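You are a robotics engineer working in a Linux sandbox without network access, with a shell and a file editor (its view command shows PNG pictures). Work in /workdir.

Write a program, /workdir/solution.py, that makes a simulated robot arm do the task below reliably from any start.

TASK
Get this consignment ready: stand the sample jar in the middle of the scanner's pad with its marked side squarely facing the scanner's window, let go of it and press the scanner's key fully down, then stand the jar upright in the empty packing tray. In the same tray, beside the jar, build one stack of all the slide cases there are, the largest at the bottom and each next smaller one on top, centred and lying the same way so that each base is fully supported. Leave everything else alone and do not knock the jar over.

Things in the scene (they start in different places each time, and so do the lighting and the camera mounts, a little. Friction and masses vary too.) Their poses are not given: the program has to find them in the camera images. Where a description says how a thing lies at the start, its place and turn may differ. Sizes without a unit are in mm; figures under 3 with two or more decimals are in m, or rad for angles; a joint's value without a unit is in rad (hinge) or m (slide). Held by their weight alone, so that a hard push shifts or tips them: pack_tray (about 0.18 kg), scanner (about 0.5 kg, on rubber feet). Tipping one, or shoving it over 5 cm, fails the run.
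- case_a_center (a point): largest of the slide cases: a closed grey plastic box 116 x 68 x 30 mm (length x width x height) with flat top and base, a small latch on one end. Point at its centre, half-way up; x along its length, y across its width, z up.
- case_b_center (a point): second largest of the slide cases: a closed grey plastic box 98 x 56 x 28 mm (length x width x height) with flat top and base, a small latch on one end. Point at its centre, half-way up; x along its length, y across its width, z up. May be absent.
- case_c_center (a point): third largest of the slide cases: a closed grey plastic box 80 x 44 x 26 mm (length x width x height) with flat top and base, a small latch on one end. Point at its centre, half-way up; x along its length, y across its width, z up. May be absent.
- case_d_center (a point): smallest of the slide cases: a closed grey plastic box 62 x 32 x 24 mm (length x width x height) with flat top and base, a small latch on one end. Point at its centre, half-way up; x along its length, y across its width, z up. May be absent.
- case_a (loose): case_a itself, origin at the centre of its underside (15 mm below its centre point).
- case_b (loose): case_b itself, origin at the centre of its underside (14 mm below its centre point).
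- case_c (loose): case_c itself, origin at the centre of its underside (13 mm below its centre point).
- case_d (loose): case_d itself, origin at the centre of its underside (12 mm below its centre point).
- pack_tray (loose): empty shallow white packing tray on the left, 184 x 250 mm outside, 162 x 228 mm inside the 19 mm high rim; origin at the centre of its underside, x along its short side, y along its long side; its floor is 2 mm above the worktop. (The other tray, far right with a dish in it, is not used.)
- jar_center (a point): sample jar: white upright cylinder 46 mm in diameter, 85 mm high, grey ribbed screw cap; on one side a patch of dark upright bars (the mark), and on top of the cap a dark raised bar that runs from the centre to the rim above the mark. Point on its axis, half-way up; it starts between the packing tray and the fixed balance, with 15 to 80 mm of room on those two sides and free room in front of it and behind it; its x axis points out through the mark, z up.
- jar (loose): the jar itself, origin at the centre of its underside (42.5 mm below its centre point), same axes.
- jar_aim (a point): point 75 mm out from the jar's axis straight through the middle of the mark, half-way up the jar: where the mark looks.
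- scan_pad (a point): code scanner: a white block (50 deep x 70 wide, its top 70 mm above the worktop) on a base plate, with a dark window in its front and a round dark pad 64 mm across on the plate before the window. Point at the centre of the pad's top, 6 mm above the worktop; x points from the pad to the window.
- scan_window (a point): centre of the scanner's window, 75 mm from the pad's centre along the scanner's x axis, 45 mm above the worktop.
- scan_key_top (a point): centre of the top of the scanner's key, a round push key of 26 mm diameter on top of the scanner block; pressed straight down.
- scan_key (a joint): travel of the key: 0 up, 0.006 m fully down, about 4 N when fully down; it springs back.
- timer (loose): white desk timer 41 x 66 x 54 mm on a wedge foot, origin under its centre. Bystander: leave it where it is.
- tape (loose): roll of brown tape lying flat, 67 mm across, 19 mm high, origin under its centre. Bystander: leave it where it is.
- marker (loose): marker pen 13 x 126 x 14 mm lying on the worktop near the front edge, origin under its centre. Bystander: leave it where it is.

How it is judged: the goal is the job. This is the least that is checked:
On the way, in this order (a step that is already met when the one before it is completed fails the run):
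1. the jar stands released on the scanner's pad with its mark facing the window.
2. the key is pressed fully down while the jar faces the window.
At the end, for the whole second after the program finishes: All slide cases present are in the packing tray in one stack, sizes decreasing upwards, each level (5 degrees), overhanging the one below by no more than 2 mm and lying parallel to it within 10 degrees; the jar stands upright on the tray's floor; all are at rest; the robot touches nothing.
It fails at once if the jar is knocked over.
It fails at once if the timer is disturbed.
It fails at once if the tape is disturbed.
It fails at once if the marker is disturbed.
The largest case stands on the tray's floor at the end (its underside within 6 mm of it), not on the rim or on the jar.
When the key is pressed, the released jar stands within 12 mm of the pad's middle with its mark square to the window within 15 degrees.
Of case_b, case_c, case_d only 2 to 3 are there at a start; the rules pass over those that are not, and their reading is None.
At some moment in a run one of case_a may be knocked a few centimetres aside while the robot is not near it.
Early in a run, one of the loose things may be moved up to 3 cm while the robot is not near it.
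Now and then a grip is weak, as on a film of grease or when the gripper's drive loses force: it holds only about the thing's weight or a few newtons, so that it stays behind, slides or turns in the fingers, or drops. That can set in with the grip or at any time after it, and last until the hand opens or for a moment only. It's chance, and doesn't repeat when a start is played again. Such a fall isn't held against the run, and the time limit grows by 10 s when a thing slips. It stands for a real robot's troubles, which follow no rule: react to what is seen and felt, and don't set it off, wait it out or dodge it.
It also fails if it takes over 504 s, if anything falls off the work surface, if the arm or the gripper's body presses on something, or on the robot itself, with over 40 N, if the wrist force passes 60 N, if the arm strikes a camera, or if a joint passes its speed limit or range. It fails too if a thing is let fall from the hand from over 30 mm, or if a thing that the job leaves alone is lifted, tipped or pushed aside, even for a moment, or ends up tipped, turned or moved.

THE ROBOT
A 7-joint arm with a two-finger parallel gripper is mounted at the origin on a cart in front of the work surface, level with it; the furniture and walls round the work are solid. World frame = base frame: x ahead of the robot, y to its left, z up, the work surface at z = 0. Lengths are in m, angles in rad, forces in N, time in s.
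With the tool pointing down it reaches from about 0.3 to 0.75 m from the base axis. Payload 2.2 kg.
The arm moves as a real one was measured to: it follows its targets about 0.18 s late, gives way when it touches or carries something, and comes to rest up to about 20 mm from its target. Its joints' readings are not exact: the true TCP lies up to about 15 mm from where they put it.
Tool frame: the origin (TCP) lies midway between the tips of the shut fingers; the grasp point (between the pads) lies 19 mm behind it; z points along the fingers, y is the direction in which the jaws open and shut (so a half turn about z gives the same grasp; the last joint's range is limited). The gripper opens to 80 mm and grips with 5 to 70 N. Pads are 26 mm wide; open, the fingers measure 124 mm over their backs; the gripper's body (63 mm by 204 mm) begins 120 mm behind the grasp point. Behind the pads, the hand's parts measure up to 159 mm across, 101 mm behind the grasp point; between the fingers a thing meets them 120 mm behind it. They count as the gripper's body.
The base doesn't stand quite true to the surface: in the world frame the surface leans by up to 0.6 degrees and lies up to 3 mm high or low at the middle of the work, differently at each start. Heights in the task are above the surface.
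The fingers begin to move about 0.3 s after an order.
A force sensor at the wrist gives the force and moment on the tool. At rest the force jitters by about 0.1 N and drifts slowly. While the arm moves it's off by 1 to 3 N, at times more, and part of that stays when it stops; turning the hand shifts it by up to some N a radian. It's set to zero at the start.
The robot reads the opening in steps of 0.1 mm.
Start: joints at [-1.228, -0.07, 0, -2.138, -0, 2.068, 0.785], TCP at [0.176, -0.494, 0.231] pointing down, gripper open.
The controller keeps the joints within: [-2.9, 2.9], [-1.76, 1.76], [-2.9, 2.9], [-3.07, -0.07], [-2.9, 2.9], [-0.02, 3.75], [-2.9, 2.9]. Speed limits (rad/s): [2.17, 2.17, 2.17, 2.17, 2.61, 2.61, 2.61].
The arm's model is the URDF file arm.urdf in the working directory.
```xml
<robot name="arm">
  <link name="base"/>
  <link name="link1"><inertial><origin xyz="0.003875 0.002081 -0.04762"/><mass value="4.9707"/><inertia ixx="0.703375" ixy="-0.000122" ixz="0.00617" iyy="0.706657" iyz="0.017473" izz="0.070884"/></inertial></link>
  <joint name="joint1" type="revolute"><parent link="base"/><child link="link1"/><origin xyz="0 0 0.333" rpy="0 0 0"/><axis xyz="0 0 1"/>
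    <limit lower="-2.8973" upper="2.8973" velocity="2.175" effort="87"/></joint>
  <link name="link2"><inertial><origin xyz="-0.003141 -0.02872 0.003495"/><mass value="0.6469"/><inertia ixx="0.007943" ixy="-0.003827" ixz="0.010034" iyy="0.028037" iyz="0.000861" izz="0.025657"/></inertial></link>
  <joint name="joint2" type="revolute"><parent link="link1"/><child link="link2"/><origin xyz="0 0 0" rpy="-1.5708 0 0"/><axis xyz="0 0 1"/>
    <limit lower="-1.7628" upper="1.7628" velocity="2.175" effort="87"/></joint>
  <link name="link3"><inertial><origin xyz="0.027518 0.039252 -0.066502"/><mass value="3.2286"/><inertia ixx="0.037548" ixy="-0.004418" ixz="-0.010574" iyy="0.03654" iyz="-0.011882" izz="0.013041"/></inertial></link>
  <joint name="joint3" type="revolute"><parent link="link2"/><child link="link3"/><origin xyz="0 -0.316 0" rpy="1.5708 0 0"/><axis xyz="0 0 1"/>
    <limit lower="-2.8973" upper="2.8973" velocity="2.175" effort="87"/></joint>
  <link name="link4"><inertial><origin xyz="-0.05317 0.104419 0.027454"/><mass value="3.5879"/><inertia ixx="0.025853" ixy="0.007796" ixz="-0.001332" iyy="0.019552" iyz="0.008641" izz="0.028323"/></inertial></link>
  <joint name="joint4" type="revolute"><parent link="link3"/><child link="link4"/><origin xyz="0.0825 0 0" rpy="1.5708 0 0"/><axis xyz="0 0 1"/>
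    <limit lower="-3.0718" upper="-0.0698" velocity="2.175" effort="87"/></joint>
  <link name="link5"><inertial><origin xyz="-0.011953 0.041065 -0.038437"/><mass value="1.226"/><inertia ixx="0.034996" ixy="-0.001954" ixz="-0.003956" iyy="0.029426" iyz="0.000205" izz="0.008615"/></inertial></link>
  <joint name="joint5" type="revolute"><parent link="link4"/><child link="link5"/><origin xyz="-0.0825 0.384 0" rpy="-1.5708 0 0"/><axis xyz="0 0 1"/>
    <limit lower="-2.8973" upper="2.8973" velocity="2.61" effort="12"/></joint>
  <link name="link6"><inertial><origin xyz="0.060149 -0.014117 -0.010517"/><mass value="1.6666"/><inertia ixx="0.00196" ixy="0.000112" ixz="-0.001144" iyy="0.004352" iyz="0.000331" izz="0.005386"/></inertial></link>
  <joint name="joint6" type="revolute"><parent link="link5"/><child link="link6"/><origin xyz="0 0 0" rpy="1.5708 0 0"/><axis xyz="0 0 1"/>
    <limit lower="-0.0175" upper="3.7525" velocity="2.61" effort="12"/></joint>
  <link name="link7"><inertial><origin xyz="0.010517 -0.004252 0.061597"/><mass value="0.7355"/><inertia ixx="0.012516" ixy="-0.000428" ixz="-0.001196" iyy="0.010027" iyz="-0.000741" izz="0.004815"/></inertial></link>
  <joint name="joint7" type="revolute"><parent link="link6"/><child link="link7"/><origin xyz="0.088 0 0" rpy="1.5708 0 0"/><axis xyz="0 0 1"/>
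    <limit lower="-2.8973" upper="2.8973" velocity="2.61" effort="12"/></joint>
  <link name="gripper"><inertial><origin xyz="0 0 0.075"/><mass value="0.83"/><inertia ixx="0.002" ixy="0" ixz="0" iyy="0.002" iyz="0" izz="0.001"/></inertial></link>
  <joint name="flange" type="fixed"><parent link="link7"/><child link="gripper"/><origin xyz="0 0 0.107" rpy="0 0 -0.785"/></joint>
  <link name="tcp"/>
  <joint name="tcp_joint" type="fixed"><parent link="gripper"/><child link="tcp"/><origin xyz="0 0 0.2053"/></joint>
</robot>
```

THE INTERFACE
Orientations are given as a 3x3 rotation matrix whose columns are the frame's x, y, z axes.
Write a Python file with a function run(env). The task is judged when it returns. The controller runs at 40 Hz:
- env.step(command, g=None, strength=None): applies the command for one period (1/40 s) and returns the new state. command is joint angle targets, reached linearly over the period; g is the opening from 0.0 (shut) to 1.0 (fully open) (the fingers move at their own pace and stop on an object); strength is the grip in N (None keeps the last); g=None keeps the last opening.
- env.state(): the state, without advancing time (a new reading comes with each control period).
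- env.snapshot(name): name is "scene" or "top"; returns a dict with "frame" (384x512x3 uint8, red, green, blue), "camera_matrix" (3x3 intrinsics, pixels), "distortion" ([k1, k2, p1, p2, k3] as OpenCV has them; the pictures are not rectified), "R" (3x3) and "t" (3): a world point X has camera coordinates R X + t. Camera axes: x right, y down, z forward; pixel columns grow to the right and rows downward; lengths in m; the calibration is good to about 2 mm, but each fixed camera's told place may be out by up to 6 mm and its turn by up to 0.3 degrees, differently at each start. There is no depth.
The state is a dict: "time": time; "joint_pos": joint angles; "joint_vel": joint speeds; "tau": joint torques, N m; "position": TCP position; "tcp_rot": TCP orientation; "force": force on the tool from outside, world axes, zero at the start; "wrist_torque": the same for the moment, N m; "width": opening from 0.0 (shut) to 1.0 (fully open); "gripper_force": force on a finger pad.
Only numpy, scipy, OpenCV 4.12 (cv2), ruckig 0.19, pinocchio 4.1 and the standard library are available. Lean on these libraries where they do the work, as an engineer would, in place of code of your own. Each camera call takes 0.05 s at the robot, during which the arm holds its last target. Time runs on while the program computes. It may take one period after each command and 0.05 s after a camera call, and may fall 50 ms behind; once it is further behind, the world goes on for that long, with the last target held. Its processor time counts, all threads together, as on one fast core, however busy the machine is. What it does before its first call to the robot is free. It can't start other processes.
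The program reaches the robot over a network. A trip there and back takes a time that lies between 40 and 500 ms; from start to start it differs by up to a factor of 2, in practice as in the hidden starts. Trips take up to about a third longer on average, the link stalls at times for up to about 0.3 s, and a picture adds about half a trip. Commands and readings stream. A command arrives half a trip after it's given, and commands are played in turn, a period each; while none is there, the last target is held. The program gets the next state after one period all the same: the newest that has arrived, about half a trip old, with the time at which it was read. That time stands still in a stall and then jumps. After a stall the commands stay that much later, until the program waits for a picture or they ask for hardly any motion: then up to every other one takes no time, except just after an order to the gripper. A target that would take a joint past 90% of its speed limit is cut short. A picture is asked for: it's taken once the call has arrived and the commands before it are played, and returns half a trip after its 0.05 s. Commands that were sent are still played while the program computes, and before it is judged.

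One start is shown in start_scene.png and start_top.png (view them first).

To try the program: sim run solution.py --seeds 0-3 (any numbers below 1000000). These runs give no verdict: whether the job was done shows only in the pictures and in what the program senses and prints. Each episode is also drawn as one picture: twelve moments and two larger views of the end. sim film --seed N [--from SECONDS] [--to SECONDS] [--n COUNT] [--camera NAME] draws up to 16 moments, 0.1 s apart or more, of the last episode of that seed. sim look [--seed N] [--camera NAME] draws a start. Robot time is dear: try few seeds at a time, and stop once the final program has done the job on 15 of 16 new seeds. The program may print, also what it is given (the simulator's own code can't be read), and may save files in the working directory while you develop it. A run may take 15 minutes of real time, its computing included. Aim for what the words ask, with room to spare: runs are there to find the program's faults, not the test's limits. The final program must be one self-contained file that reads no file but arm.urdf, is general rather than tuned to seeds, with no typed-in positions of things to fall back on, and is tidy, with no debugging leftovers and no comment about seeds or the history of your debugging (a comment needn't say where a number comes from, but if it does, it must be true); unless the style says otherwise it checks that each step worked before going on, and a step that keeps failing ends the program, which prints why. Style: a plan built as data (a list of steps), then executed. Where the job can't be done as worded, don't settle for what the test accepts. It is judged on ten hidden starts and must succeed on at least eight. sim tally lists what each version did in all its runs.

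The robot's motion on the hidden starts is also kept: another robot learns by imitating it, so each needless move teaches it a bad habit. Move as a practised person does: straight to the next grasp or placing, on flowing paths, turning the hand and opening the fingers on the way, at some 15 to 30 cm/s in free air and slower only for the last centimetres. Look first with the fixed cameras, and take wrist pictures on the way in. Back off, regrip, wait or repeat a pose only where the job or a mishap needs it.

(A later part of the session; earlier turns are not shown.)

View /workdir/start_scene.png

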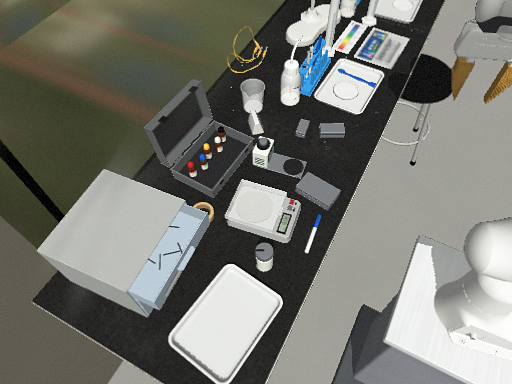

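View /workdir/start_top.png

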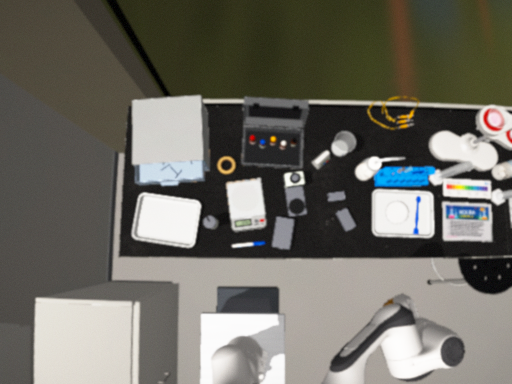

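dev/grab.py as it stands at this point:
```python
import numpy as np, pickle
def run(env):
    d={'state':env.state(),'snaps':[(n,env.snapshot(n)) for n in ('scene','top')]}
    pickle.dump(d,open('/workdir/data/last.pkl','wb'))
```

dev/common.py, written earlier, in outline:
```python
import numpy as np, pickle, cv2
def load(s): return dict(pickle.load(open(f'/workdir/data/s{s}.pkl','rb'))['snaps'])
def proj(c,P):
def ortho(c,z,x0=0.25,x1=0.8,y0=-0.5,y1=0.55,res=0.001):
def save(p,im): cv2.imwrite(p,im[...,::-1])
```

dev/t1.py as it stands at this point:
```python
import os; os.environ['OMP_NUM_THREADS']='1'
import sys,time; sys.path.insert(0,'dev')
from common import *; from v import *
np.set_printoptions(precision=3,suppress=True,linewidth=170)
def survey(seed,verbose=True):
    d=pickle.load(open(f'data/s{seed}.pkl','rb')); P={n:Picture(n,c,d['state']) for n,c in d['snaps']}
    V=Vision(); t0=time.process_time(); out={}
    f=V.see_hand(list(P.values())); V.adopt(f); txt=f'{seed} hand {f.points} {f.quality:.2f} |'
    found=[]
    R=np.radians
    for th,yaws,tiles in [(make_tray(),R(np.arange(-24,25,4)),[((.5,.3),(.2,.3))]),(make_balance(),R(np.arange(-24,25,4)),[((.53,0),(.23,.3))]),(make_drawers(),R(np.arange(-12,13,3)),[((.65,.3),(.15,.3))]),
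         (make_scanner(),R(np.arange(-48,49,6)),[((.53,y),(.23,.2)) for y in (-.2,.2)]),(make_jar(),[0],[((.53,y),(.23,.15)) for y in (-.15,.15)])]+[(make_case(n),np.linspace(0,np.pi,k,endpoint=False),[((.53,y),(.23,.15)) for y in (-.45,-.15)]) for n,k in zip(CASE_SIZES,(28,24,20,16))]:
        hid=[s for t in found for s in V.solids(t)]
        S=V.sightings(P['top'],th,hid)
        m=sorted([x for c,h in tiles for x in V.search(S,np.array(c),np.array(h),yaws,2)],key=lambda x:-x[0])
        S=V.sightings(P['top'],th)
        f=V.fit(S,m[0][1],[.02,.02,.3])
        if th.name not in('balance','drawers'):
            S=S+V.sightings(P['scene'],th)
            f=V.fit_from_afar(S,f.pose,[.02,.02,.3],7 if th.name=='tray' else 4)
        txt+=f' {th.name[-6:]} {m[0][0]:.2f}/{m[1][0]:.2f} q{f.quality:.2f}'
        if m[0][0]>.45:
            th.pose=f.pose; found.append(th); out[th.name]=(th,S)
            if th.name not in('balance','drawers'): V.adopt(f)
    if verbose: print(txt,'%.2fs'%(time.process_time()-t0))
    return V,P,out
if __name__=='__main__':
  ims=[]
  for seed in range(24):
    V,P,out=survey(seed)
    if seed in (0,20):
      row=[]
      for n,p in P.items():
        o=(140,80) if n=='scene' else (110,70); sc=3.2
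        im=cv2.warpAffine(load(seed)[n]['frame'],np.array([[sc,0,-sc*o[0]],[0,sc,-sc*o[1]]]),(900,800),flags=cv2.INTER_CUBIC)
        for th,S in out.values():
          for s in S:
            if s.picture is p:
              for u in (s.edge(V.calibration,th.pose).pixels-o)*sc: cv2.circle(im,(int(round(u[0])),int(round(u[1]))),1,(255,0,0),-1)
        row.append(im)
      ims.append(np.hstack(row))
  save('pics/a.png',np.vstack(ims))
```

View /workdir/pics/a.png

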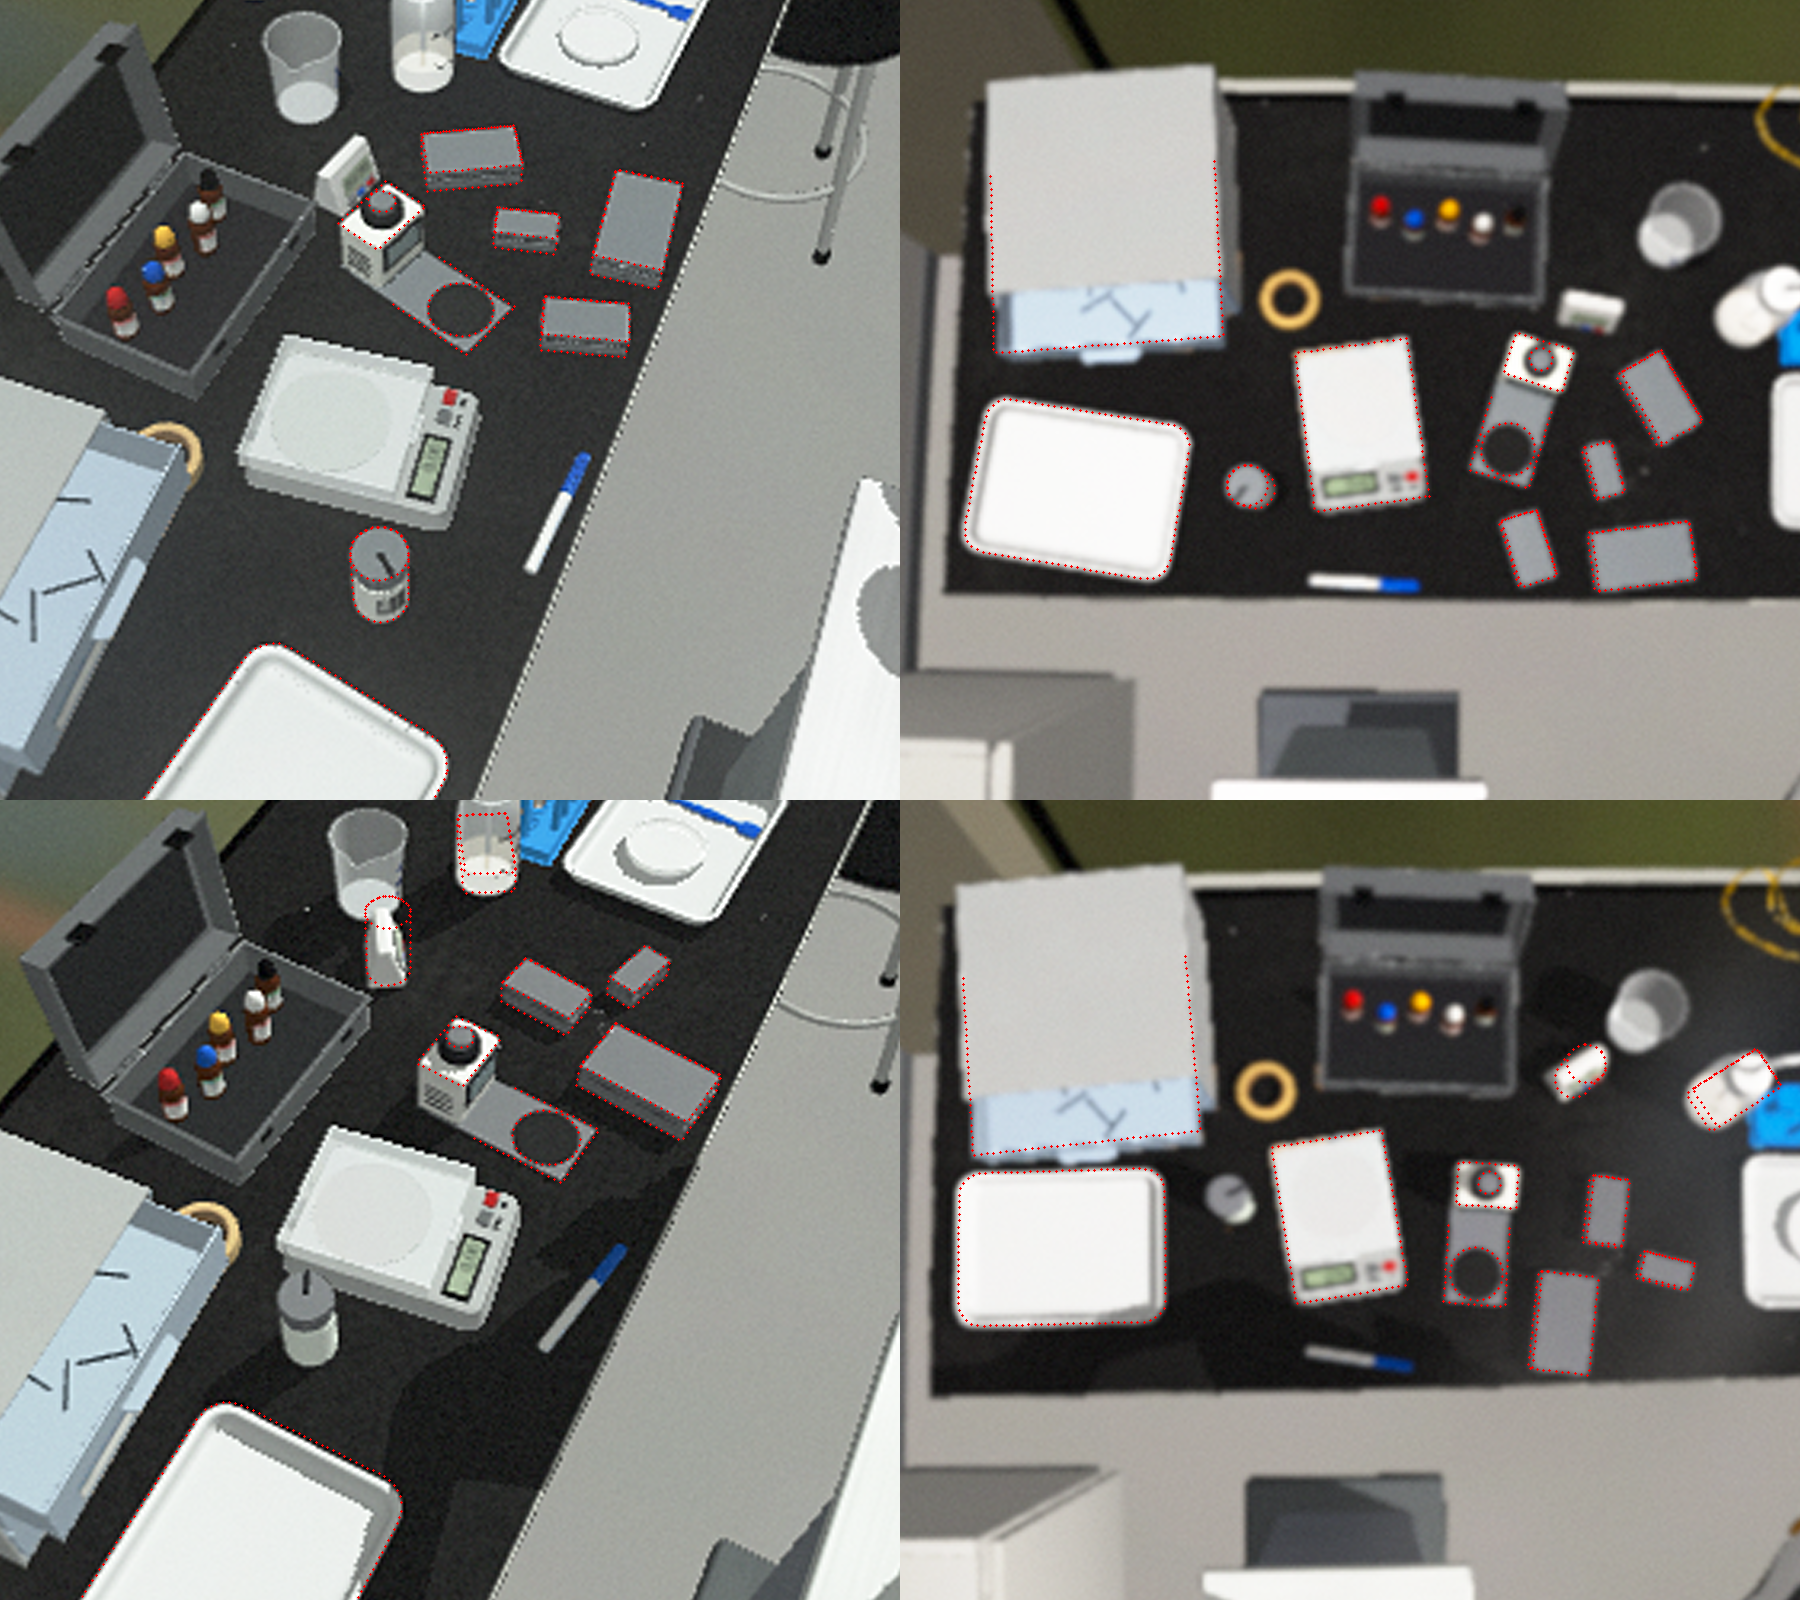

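```bash
cd /workdir; sed -i 's/hid=\[s for t in found for s in V.solids(t)\]/hid=[s for t in found if t.name!="drawers" for s in V.solids(t)]/; s/if m\[0\]\[0\]>.45:/if f.quality>.7 or th.name=="drawers":/' dev/t1.py
cat > dev/t2.py <<'E'
from t1 import *
import collections
keys=[('tray',0),('scanner',0),('scanner',1),('scanner',2),('scanner',3),('jar',0),('jar',1),('case',0),('case',1)]
NK=len(keys)*5; Hs=np.zeros((NK,NK)); bs=np.zeros(NK); cal=[]
for seed in range(24):
    V,P,out=survey(seed,False); cal.append(V.calibration)
    ths=[v for k,v in out.items() if k not in('balance','drawers')]
    if 'jar' not in out: print('no jar',seed)
    n=27+3*len(ths); A=[];b=[]
    for i,(th,S) in enumerate(ths):
        th.pose=V.fit(S,th.pose,[.02,.02,.3]).pose
        for s in S:
            e=s.edge(V.calibration,th.pose)
            if len(e.pixels)<3: continue
            m=edge_offsets(s.picture,s.outline,e,1.5); e=e.only(np.isfinite(m)); m=m[np.isfinite(m)]
            sl=V._slopes(s,e,V.calibration,th.pose); r=np.zeros((len(m),n+NK)); r[:,:27]=sl[:,:27]; r[:,27+3*i:30+3*i]=sl[:,27:]
            k=n+5*keys.index((th.name.split('_')[0],[j for j,o in enumerate(th.outlines) if o is s.outline][0]))
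            c=s.outline.points.mean(0); h=np.ptp(s.outline.points,axis=0)/2+1e-9
            for j,d in enumerate([np.array([1.,0,0])+0*e.points,(e.points-c)/h*[1,0,0],(e.points-c)/h*[0,1,0],(e.points[:,2:]>=s.outline.points[:,2].max()-1e-6)*[0,0,1.]]):
                r[:,k+j]=((s.pixels(e.points+1e-4*d,V.calibration,th.pose)-e.pixels)*e.normals).sum(1)/1e-4
            r[:,k+4]=s.picture.camera=='top'
            w=1/(1+(m/.8)**2); A.append(r*w[:,None]/.35); b.append(m*w/.35)
    A=np.vstack(A);b=np.concatenate(b); H=A.T@A; g=A.T@b
    H[:27,:27]+=np.diag(CALIBRATION_SIGMA**-2.); g[:27]-=V.calibration/CALIBRATION_SIGMA**2; H[27:n,27:n]+=np.eye(n-27)
    Hs+=H[n:,n:]-H[n:,:n]@np.linalg.solve(H[:n,:n],H[:n,n:]); bs+=g[n:]-H[n:,:n]@np.linalg.solve(H[:n,:n],g[:n])
sig=np.tile([.003,.003,.003,.003,1.],len(keys)).reshape(-1,5)
for k in (0,1,5,6,7,8): sig[k,0]=1e-6
for k in (1,8): sig[k,3]=1e-6
x=np.linalg.solve(Hs+np.diag(sig.ravel()**-2.),bs).reshape(-1,5)
print('dx hx hy dz(mm) topbias(px)')
for k,v in zip(keys,x): print(k,v*[1e3,1e3,1e3,1e3,1])
print(np.mean(cal,0)*1000); print(np.std(cal,0)*1000)
E
python3 dev/t2.py
```

```text
dx hx hy dz(mm) topbias(px)
('tray', 0) [ 0.     0.806  1.074 -1.675  0.482]
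('scanner', 0) [ 0.     0.144 -0.726 -0.    -0.482]
('scanner', 1) [ 0.44  -0.076 -0.934  0.801  0.271]
('scanner', 2) [-0.256  0.037  0.034 -0.394  0.315]
('scanner', 3) [ 0.348 -0.598 -1.677  1.281 -0.463]
('jar', 0) [ 0.    -0.2   -0.261  0.425  0.081]
('jar', 1) [-0.    -0.233 -0.471  0.836  0.229]
('case', 0) [-0.    -0.737 -1.128  1.436  0.283]
('case', 1) [ 0.    -0.043 -0.188 -0.     0.286]
[-0.316  4.978 -0.46  -6.641  5.751 -2.286  5.764 -0.913 -0.352 -0.798 -1.612 -1.308  0.766 -1.023 -0.167 -1.565 -0.403  1.582  0.063  0.338 -0.03   0.979 -1.095  1.711
  0.046  0.074 -0.072]
[1.635 1.657 1.651 2.196 2.671 1.331 1.058 1.739 1.175 1.986 1.904 1.384 2.195 0.725 1.63  1.582 1.148 1.446 1.592 1.494 1.08  0.833 1.638 2.193 0.038 0.064 0.041]
```

```bash
cd /workdir; (for s in $(seq 24 63); do sim run dev/grab.py --seeds $s >/dev/null; mv data/last.pkl data/s$s.pkl; done)
python3 - <<'E'
import sys; sys.path.insert(0,'dev')
from common import *
ims=[ortho(load(s)['top'],0.02,x0=0.33,x1=0.8,y0=-0.62,y1=0.25,res=0.0024) for s in range(24,64)]
save(f'pics/m0.png',np.vstack([np.hstack(ims[i*5:i*5+5]) for i in range(8)]))
d=load(1)
def crop(c,P,sc,n=700):
    ctr=proj(c,P)[0]; o=np.round(ctr-n/sc/2)
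    im=cv2.warpAffine(c['frame'],np.array([[sc,0,-sc*o[0]],[0,sc,-sc*o[1]]]),(n,n),flags=cv2.INTER_CUBIC); print(o,sc); return im
save('pics/a.png',np.hstack([crop(d[c],[.68,-.45,.06],6) for c in ('scene','top')]))
l,_=pickle.load(open('data/ex2_1.pkl','rb'))
print([(k,round(l[k][1],2),round(l[k][2]['width']*80,1)) for k in range(240,330,2)])
E
```

View /workdir/pics/m0.png

View /workdir/pics/a.png

```text
[239.  36.] 6
[308. 103.] 6
[(240, 0.7, 56.0), (242, 0.7, 56.0), (244, 0.7, 56.0), (246, 0.7, 56.0), (248, 0.7, 56.0), (250, 0.7, 56.0), (252, 0.7, 56.0), (254, 0.7, 56.0), (256, 0.7, 56.0), (258, 0, 56.0), (260, 0, 56.0), (262, 0, 56.0), (264, 0, 56.0), (266, 0, 56.0), (268, 0, 56.0), (270, 0, 56.0), (272, 0, 56.0), (274, 0, 56.0), (276, 0, 56.0), (278, 0, 56.0), (280, 0, 56.0), (282, 0, 55.8), (284, 0, 51.3), (286, 0, 46.7), (288, 0, 44.4), (290, 0, 39.6), (292, 0, 34.6), (294, 0, 28.8), (296, 0, 23.8), (298, 0, 0.4), (300, 0.6, 0.4), (302, 0.6, 0.4), (304, 0.6, 0.4), (306, 0.6, 0.4), (308, 0.6, 0.4), (310, 0.6, 0.4), (312, 0.6, 0.4), (314, 0.6, 0.4), (316, 0.6, 0.4), (318, 0.6, 0.4), (320, 0.6, 0.4), (322, 0.6, 0.4), (324, 0.6, 1.2), (326, 0.6, 4.5), (328, 0.6, 8.0)]
```

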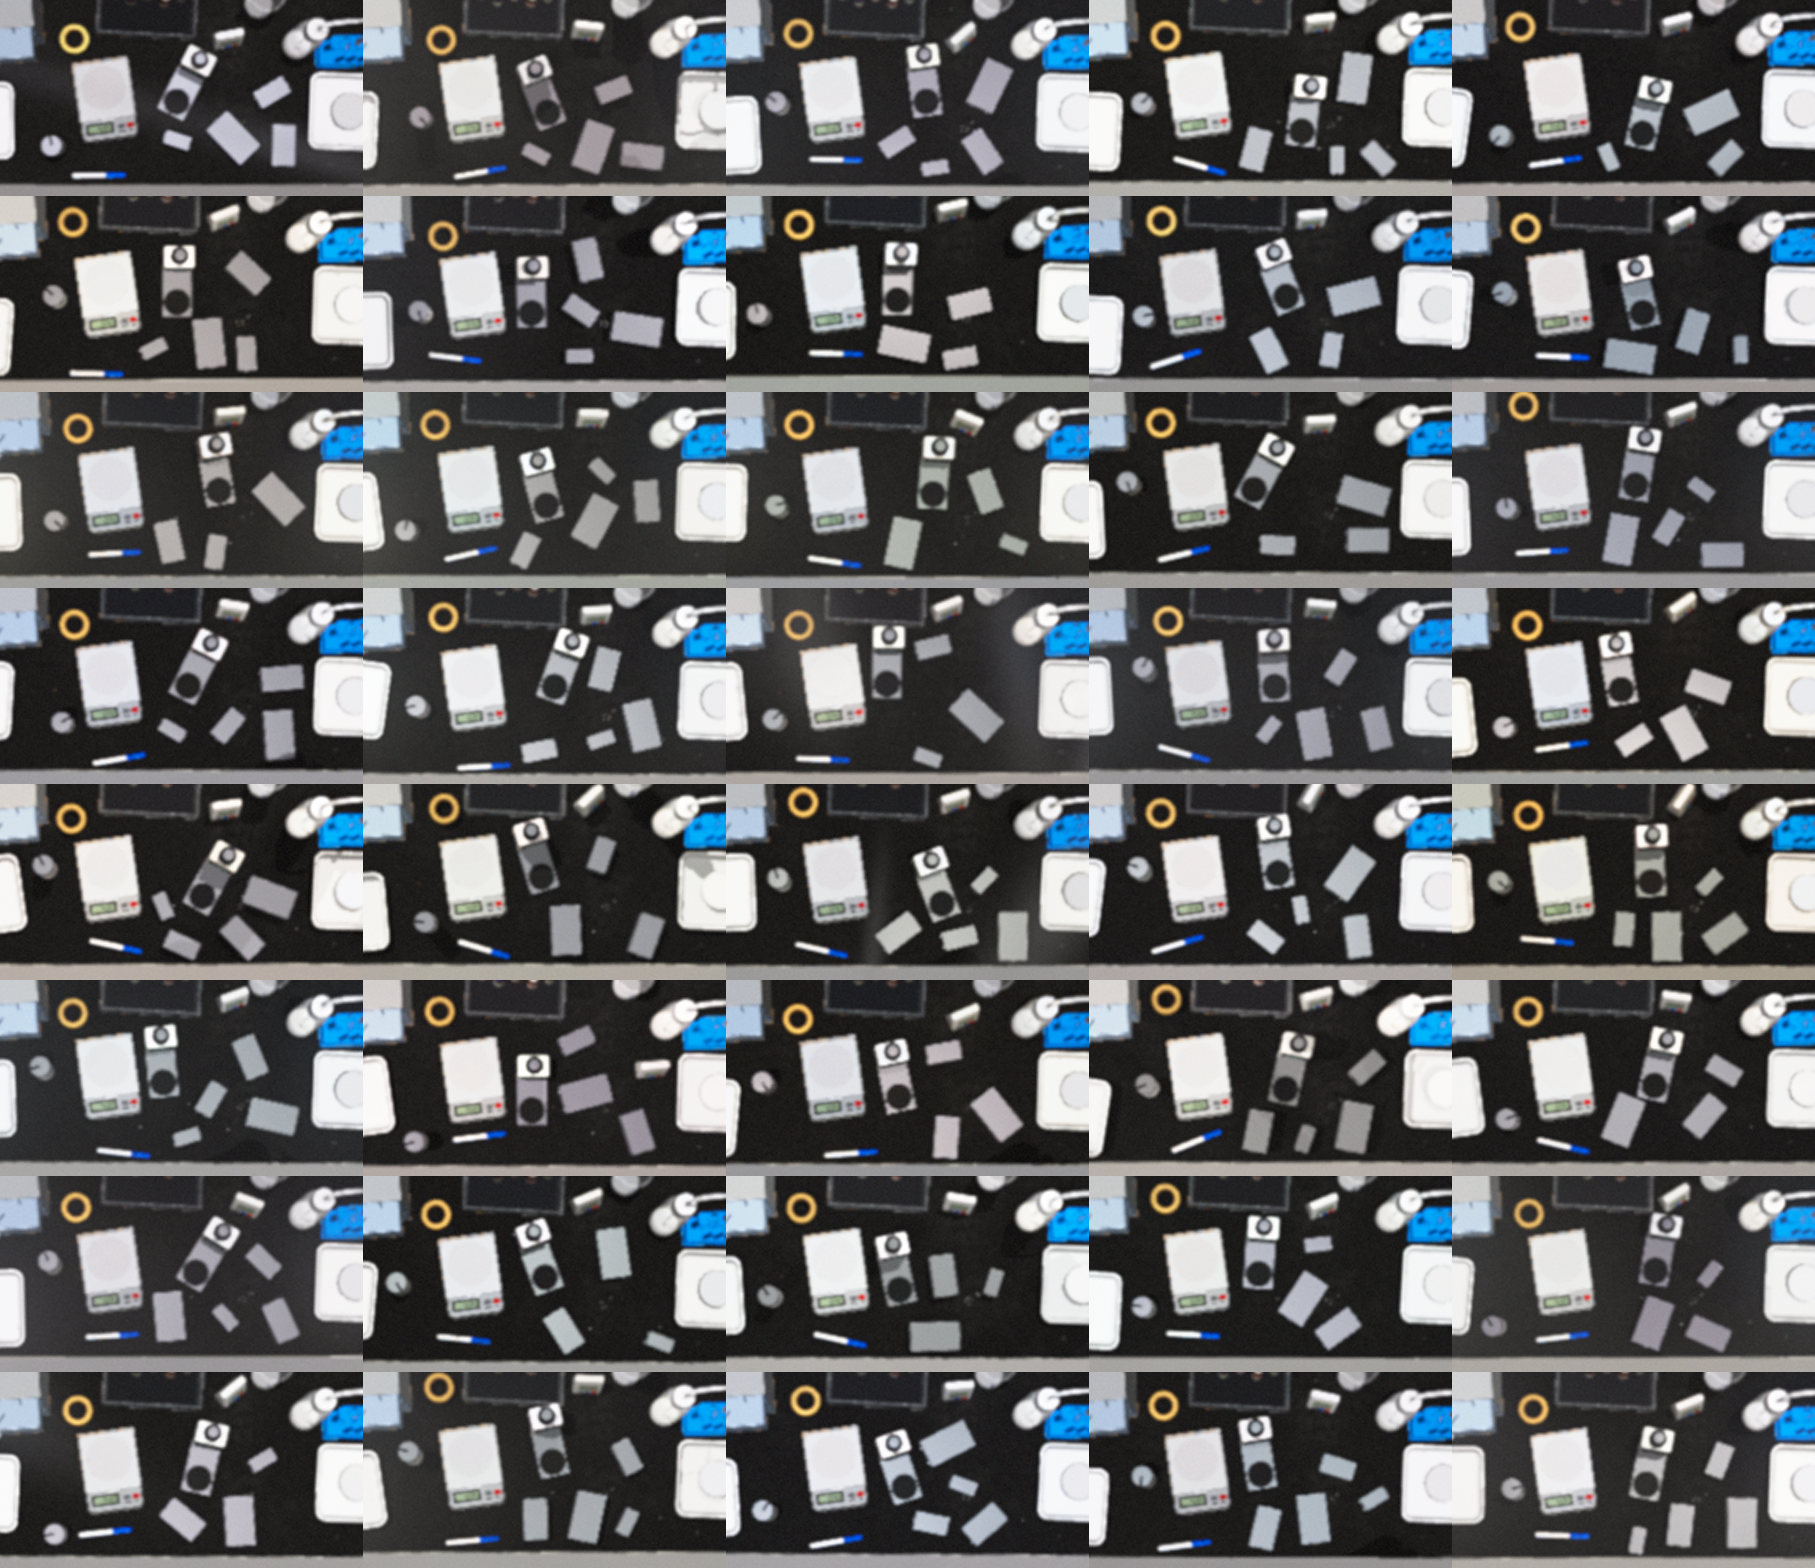

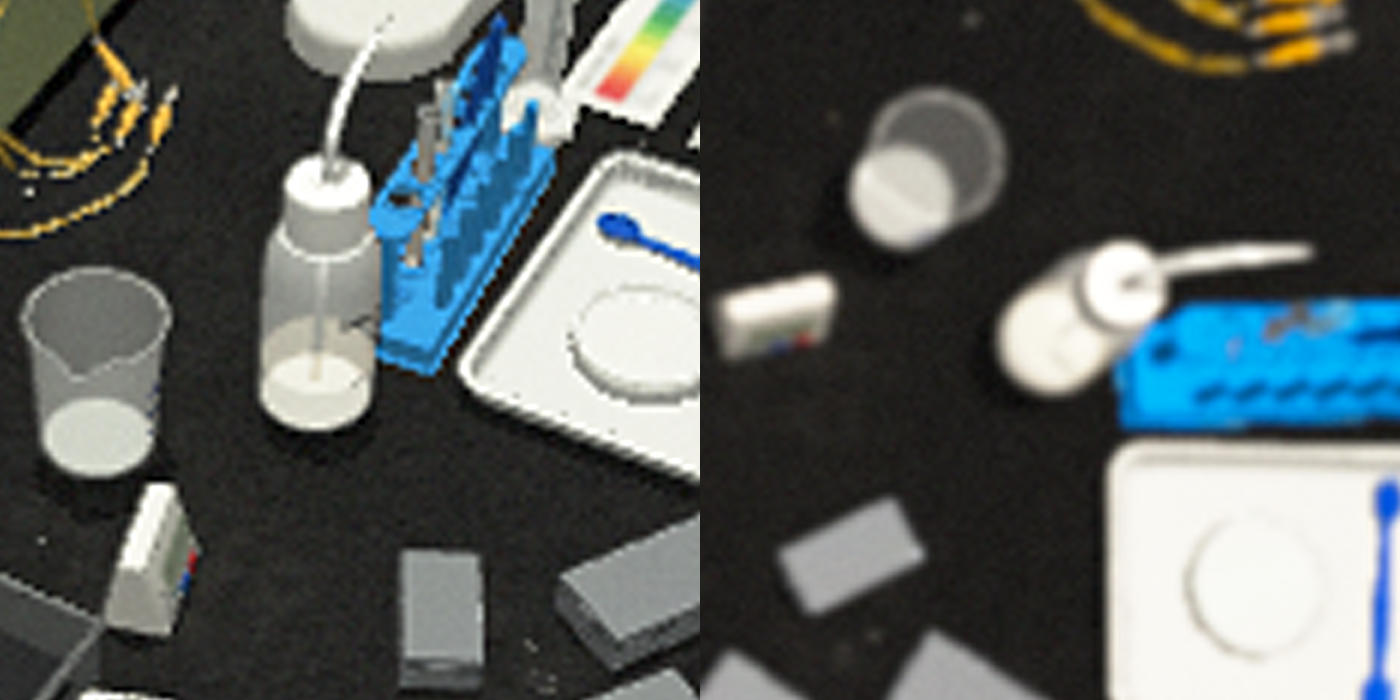

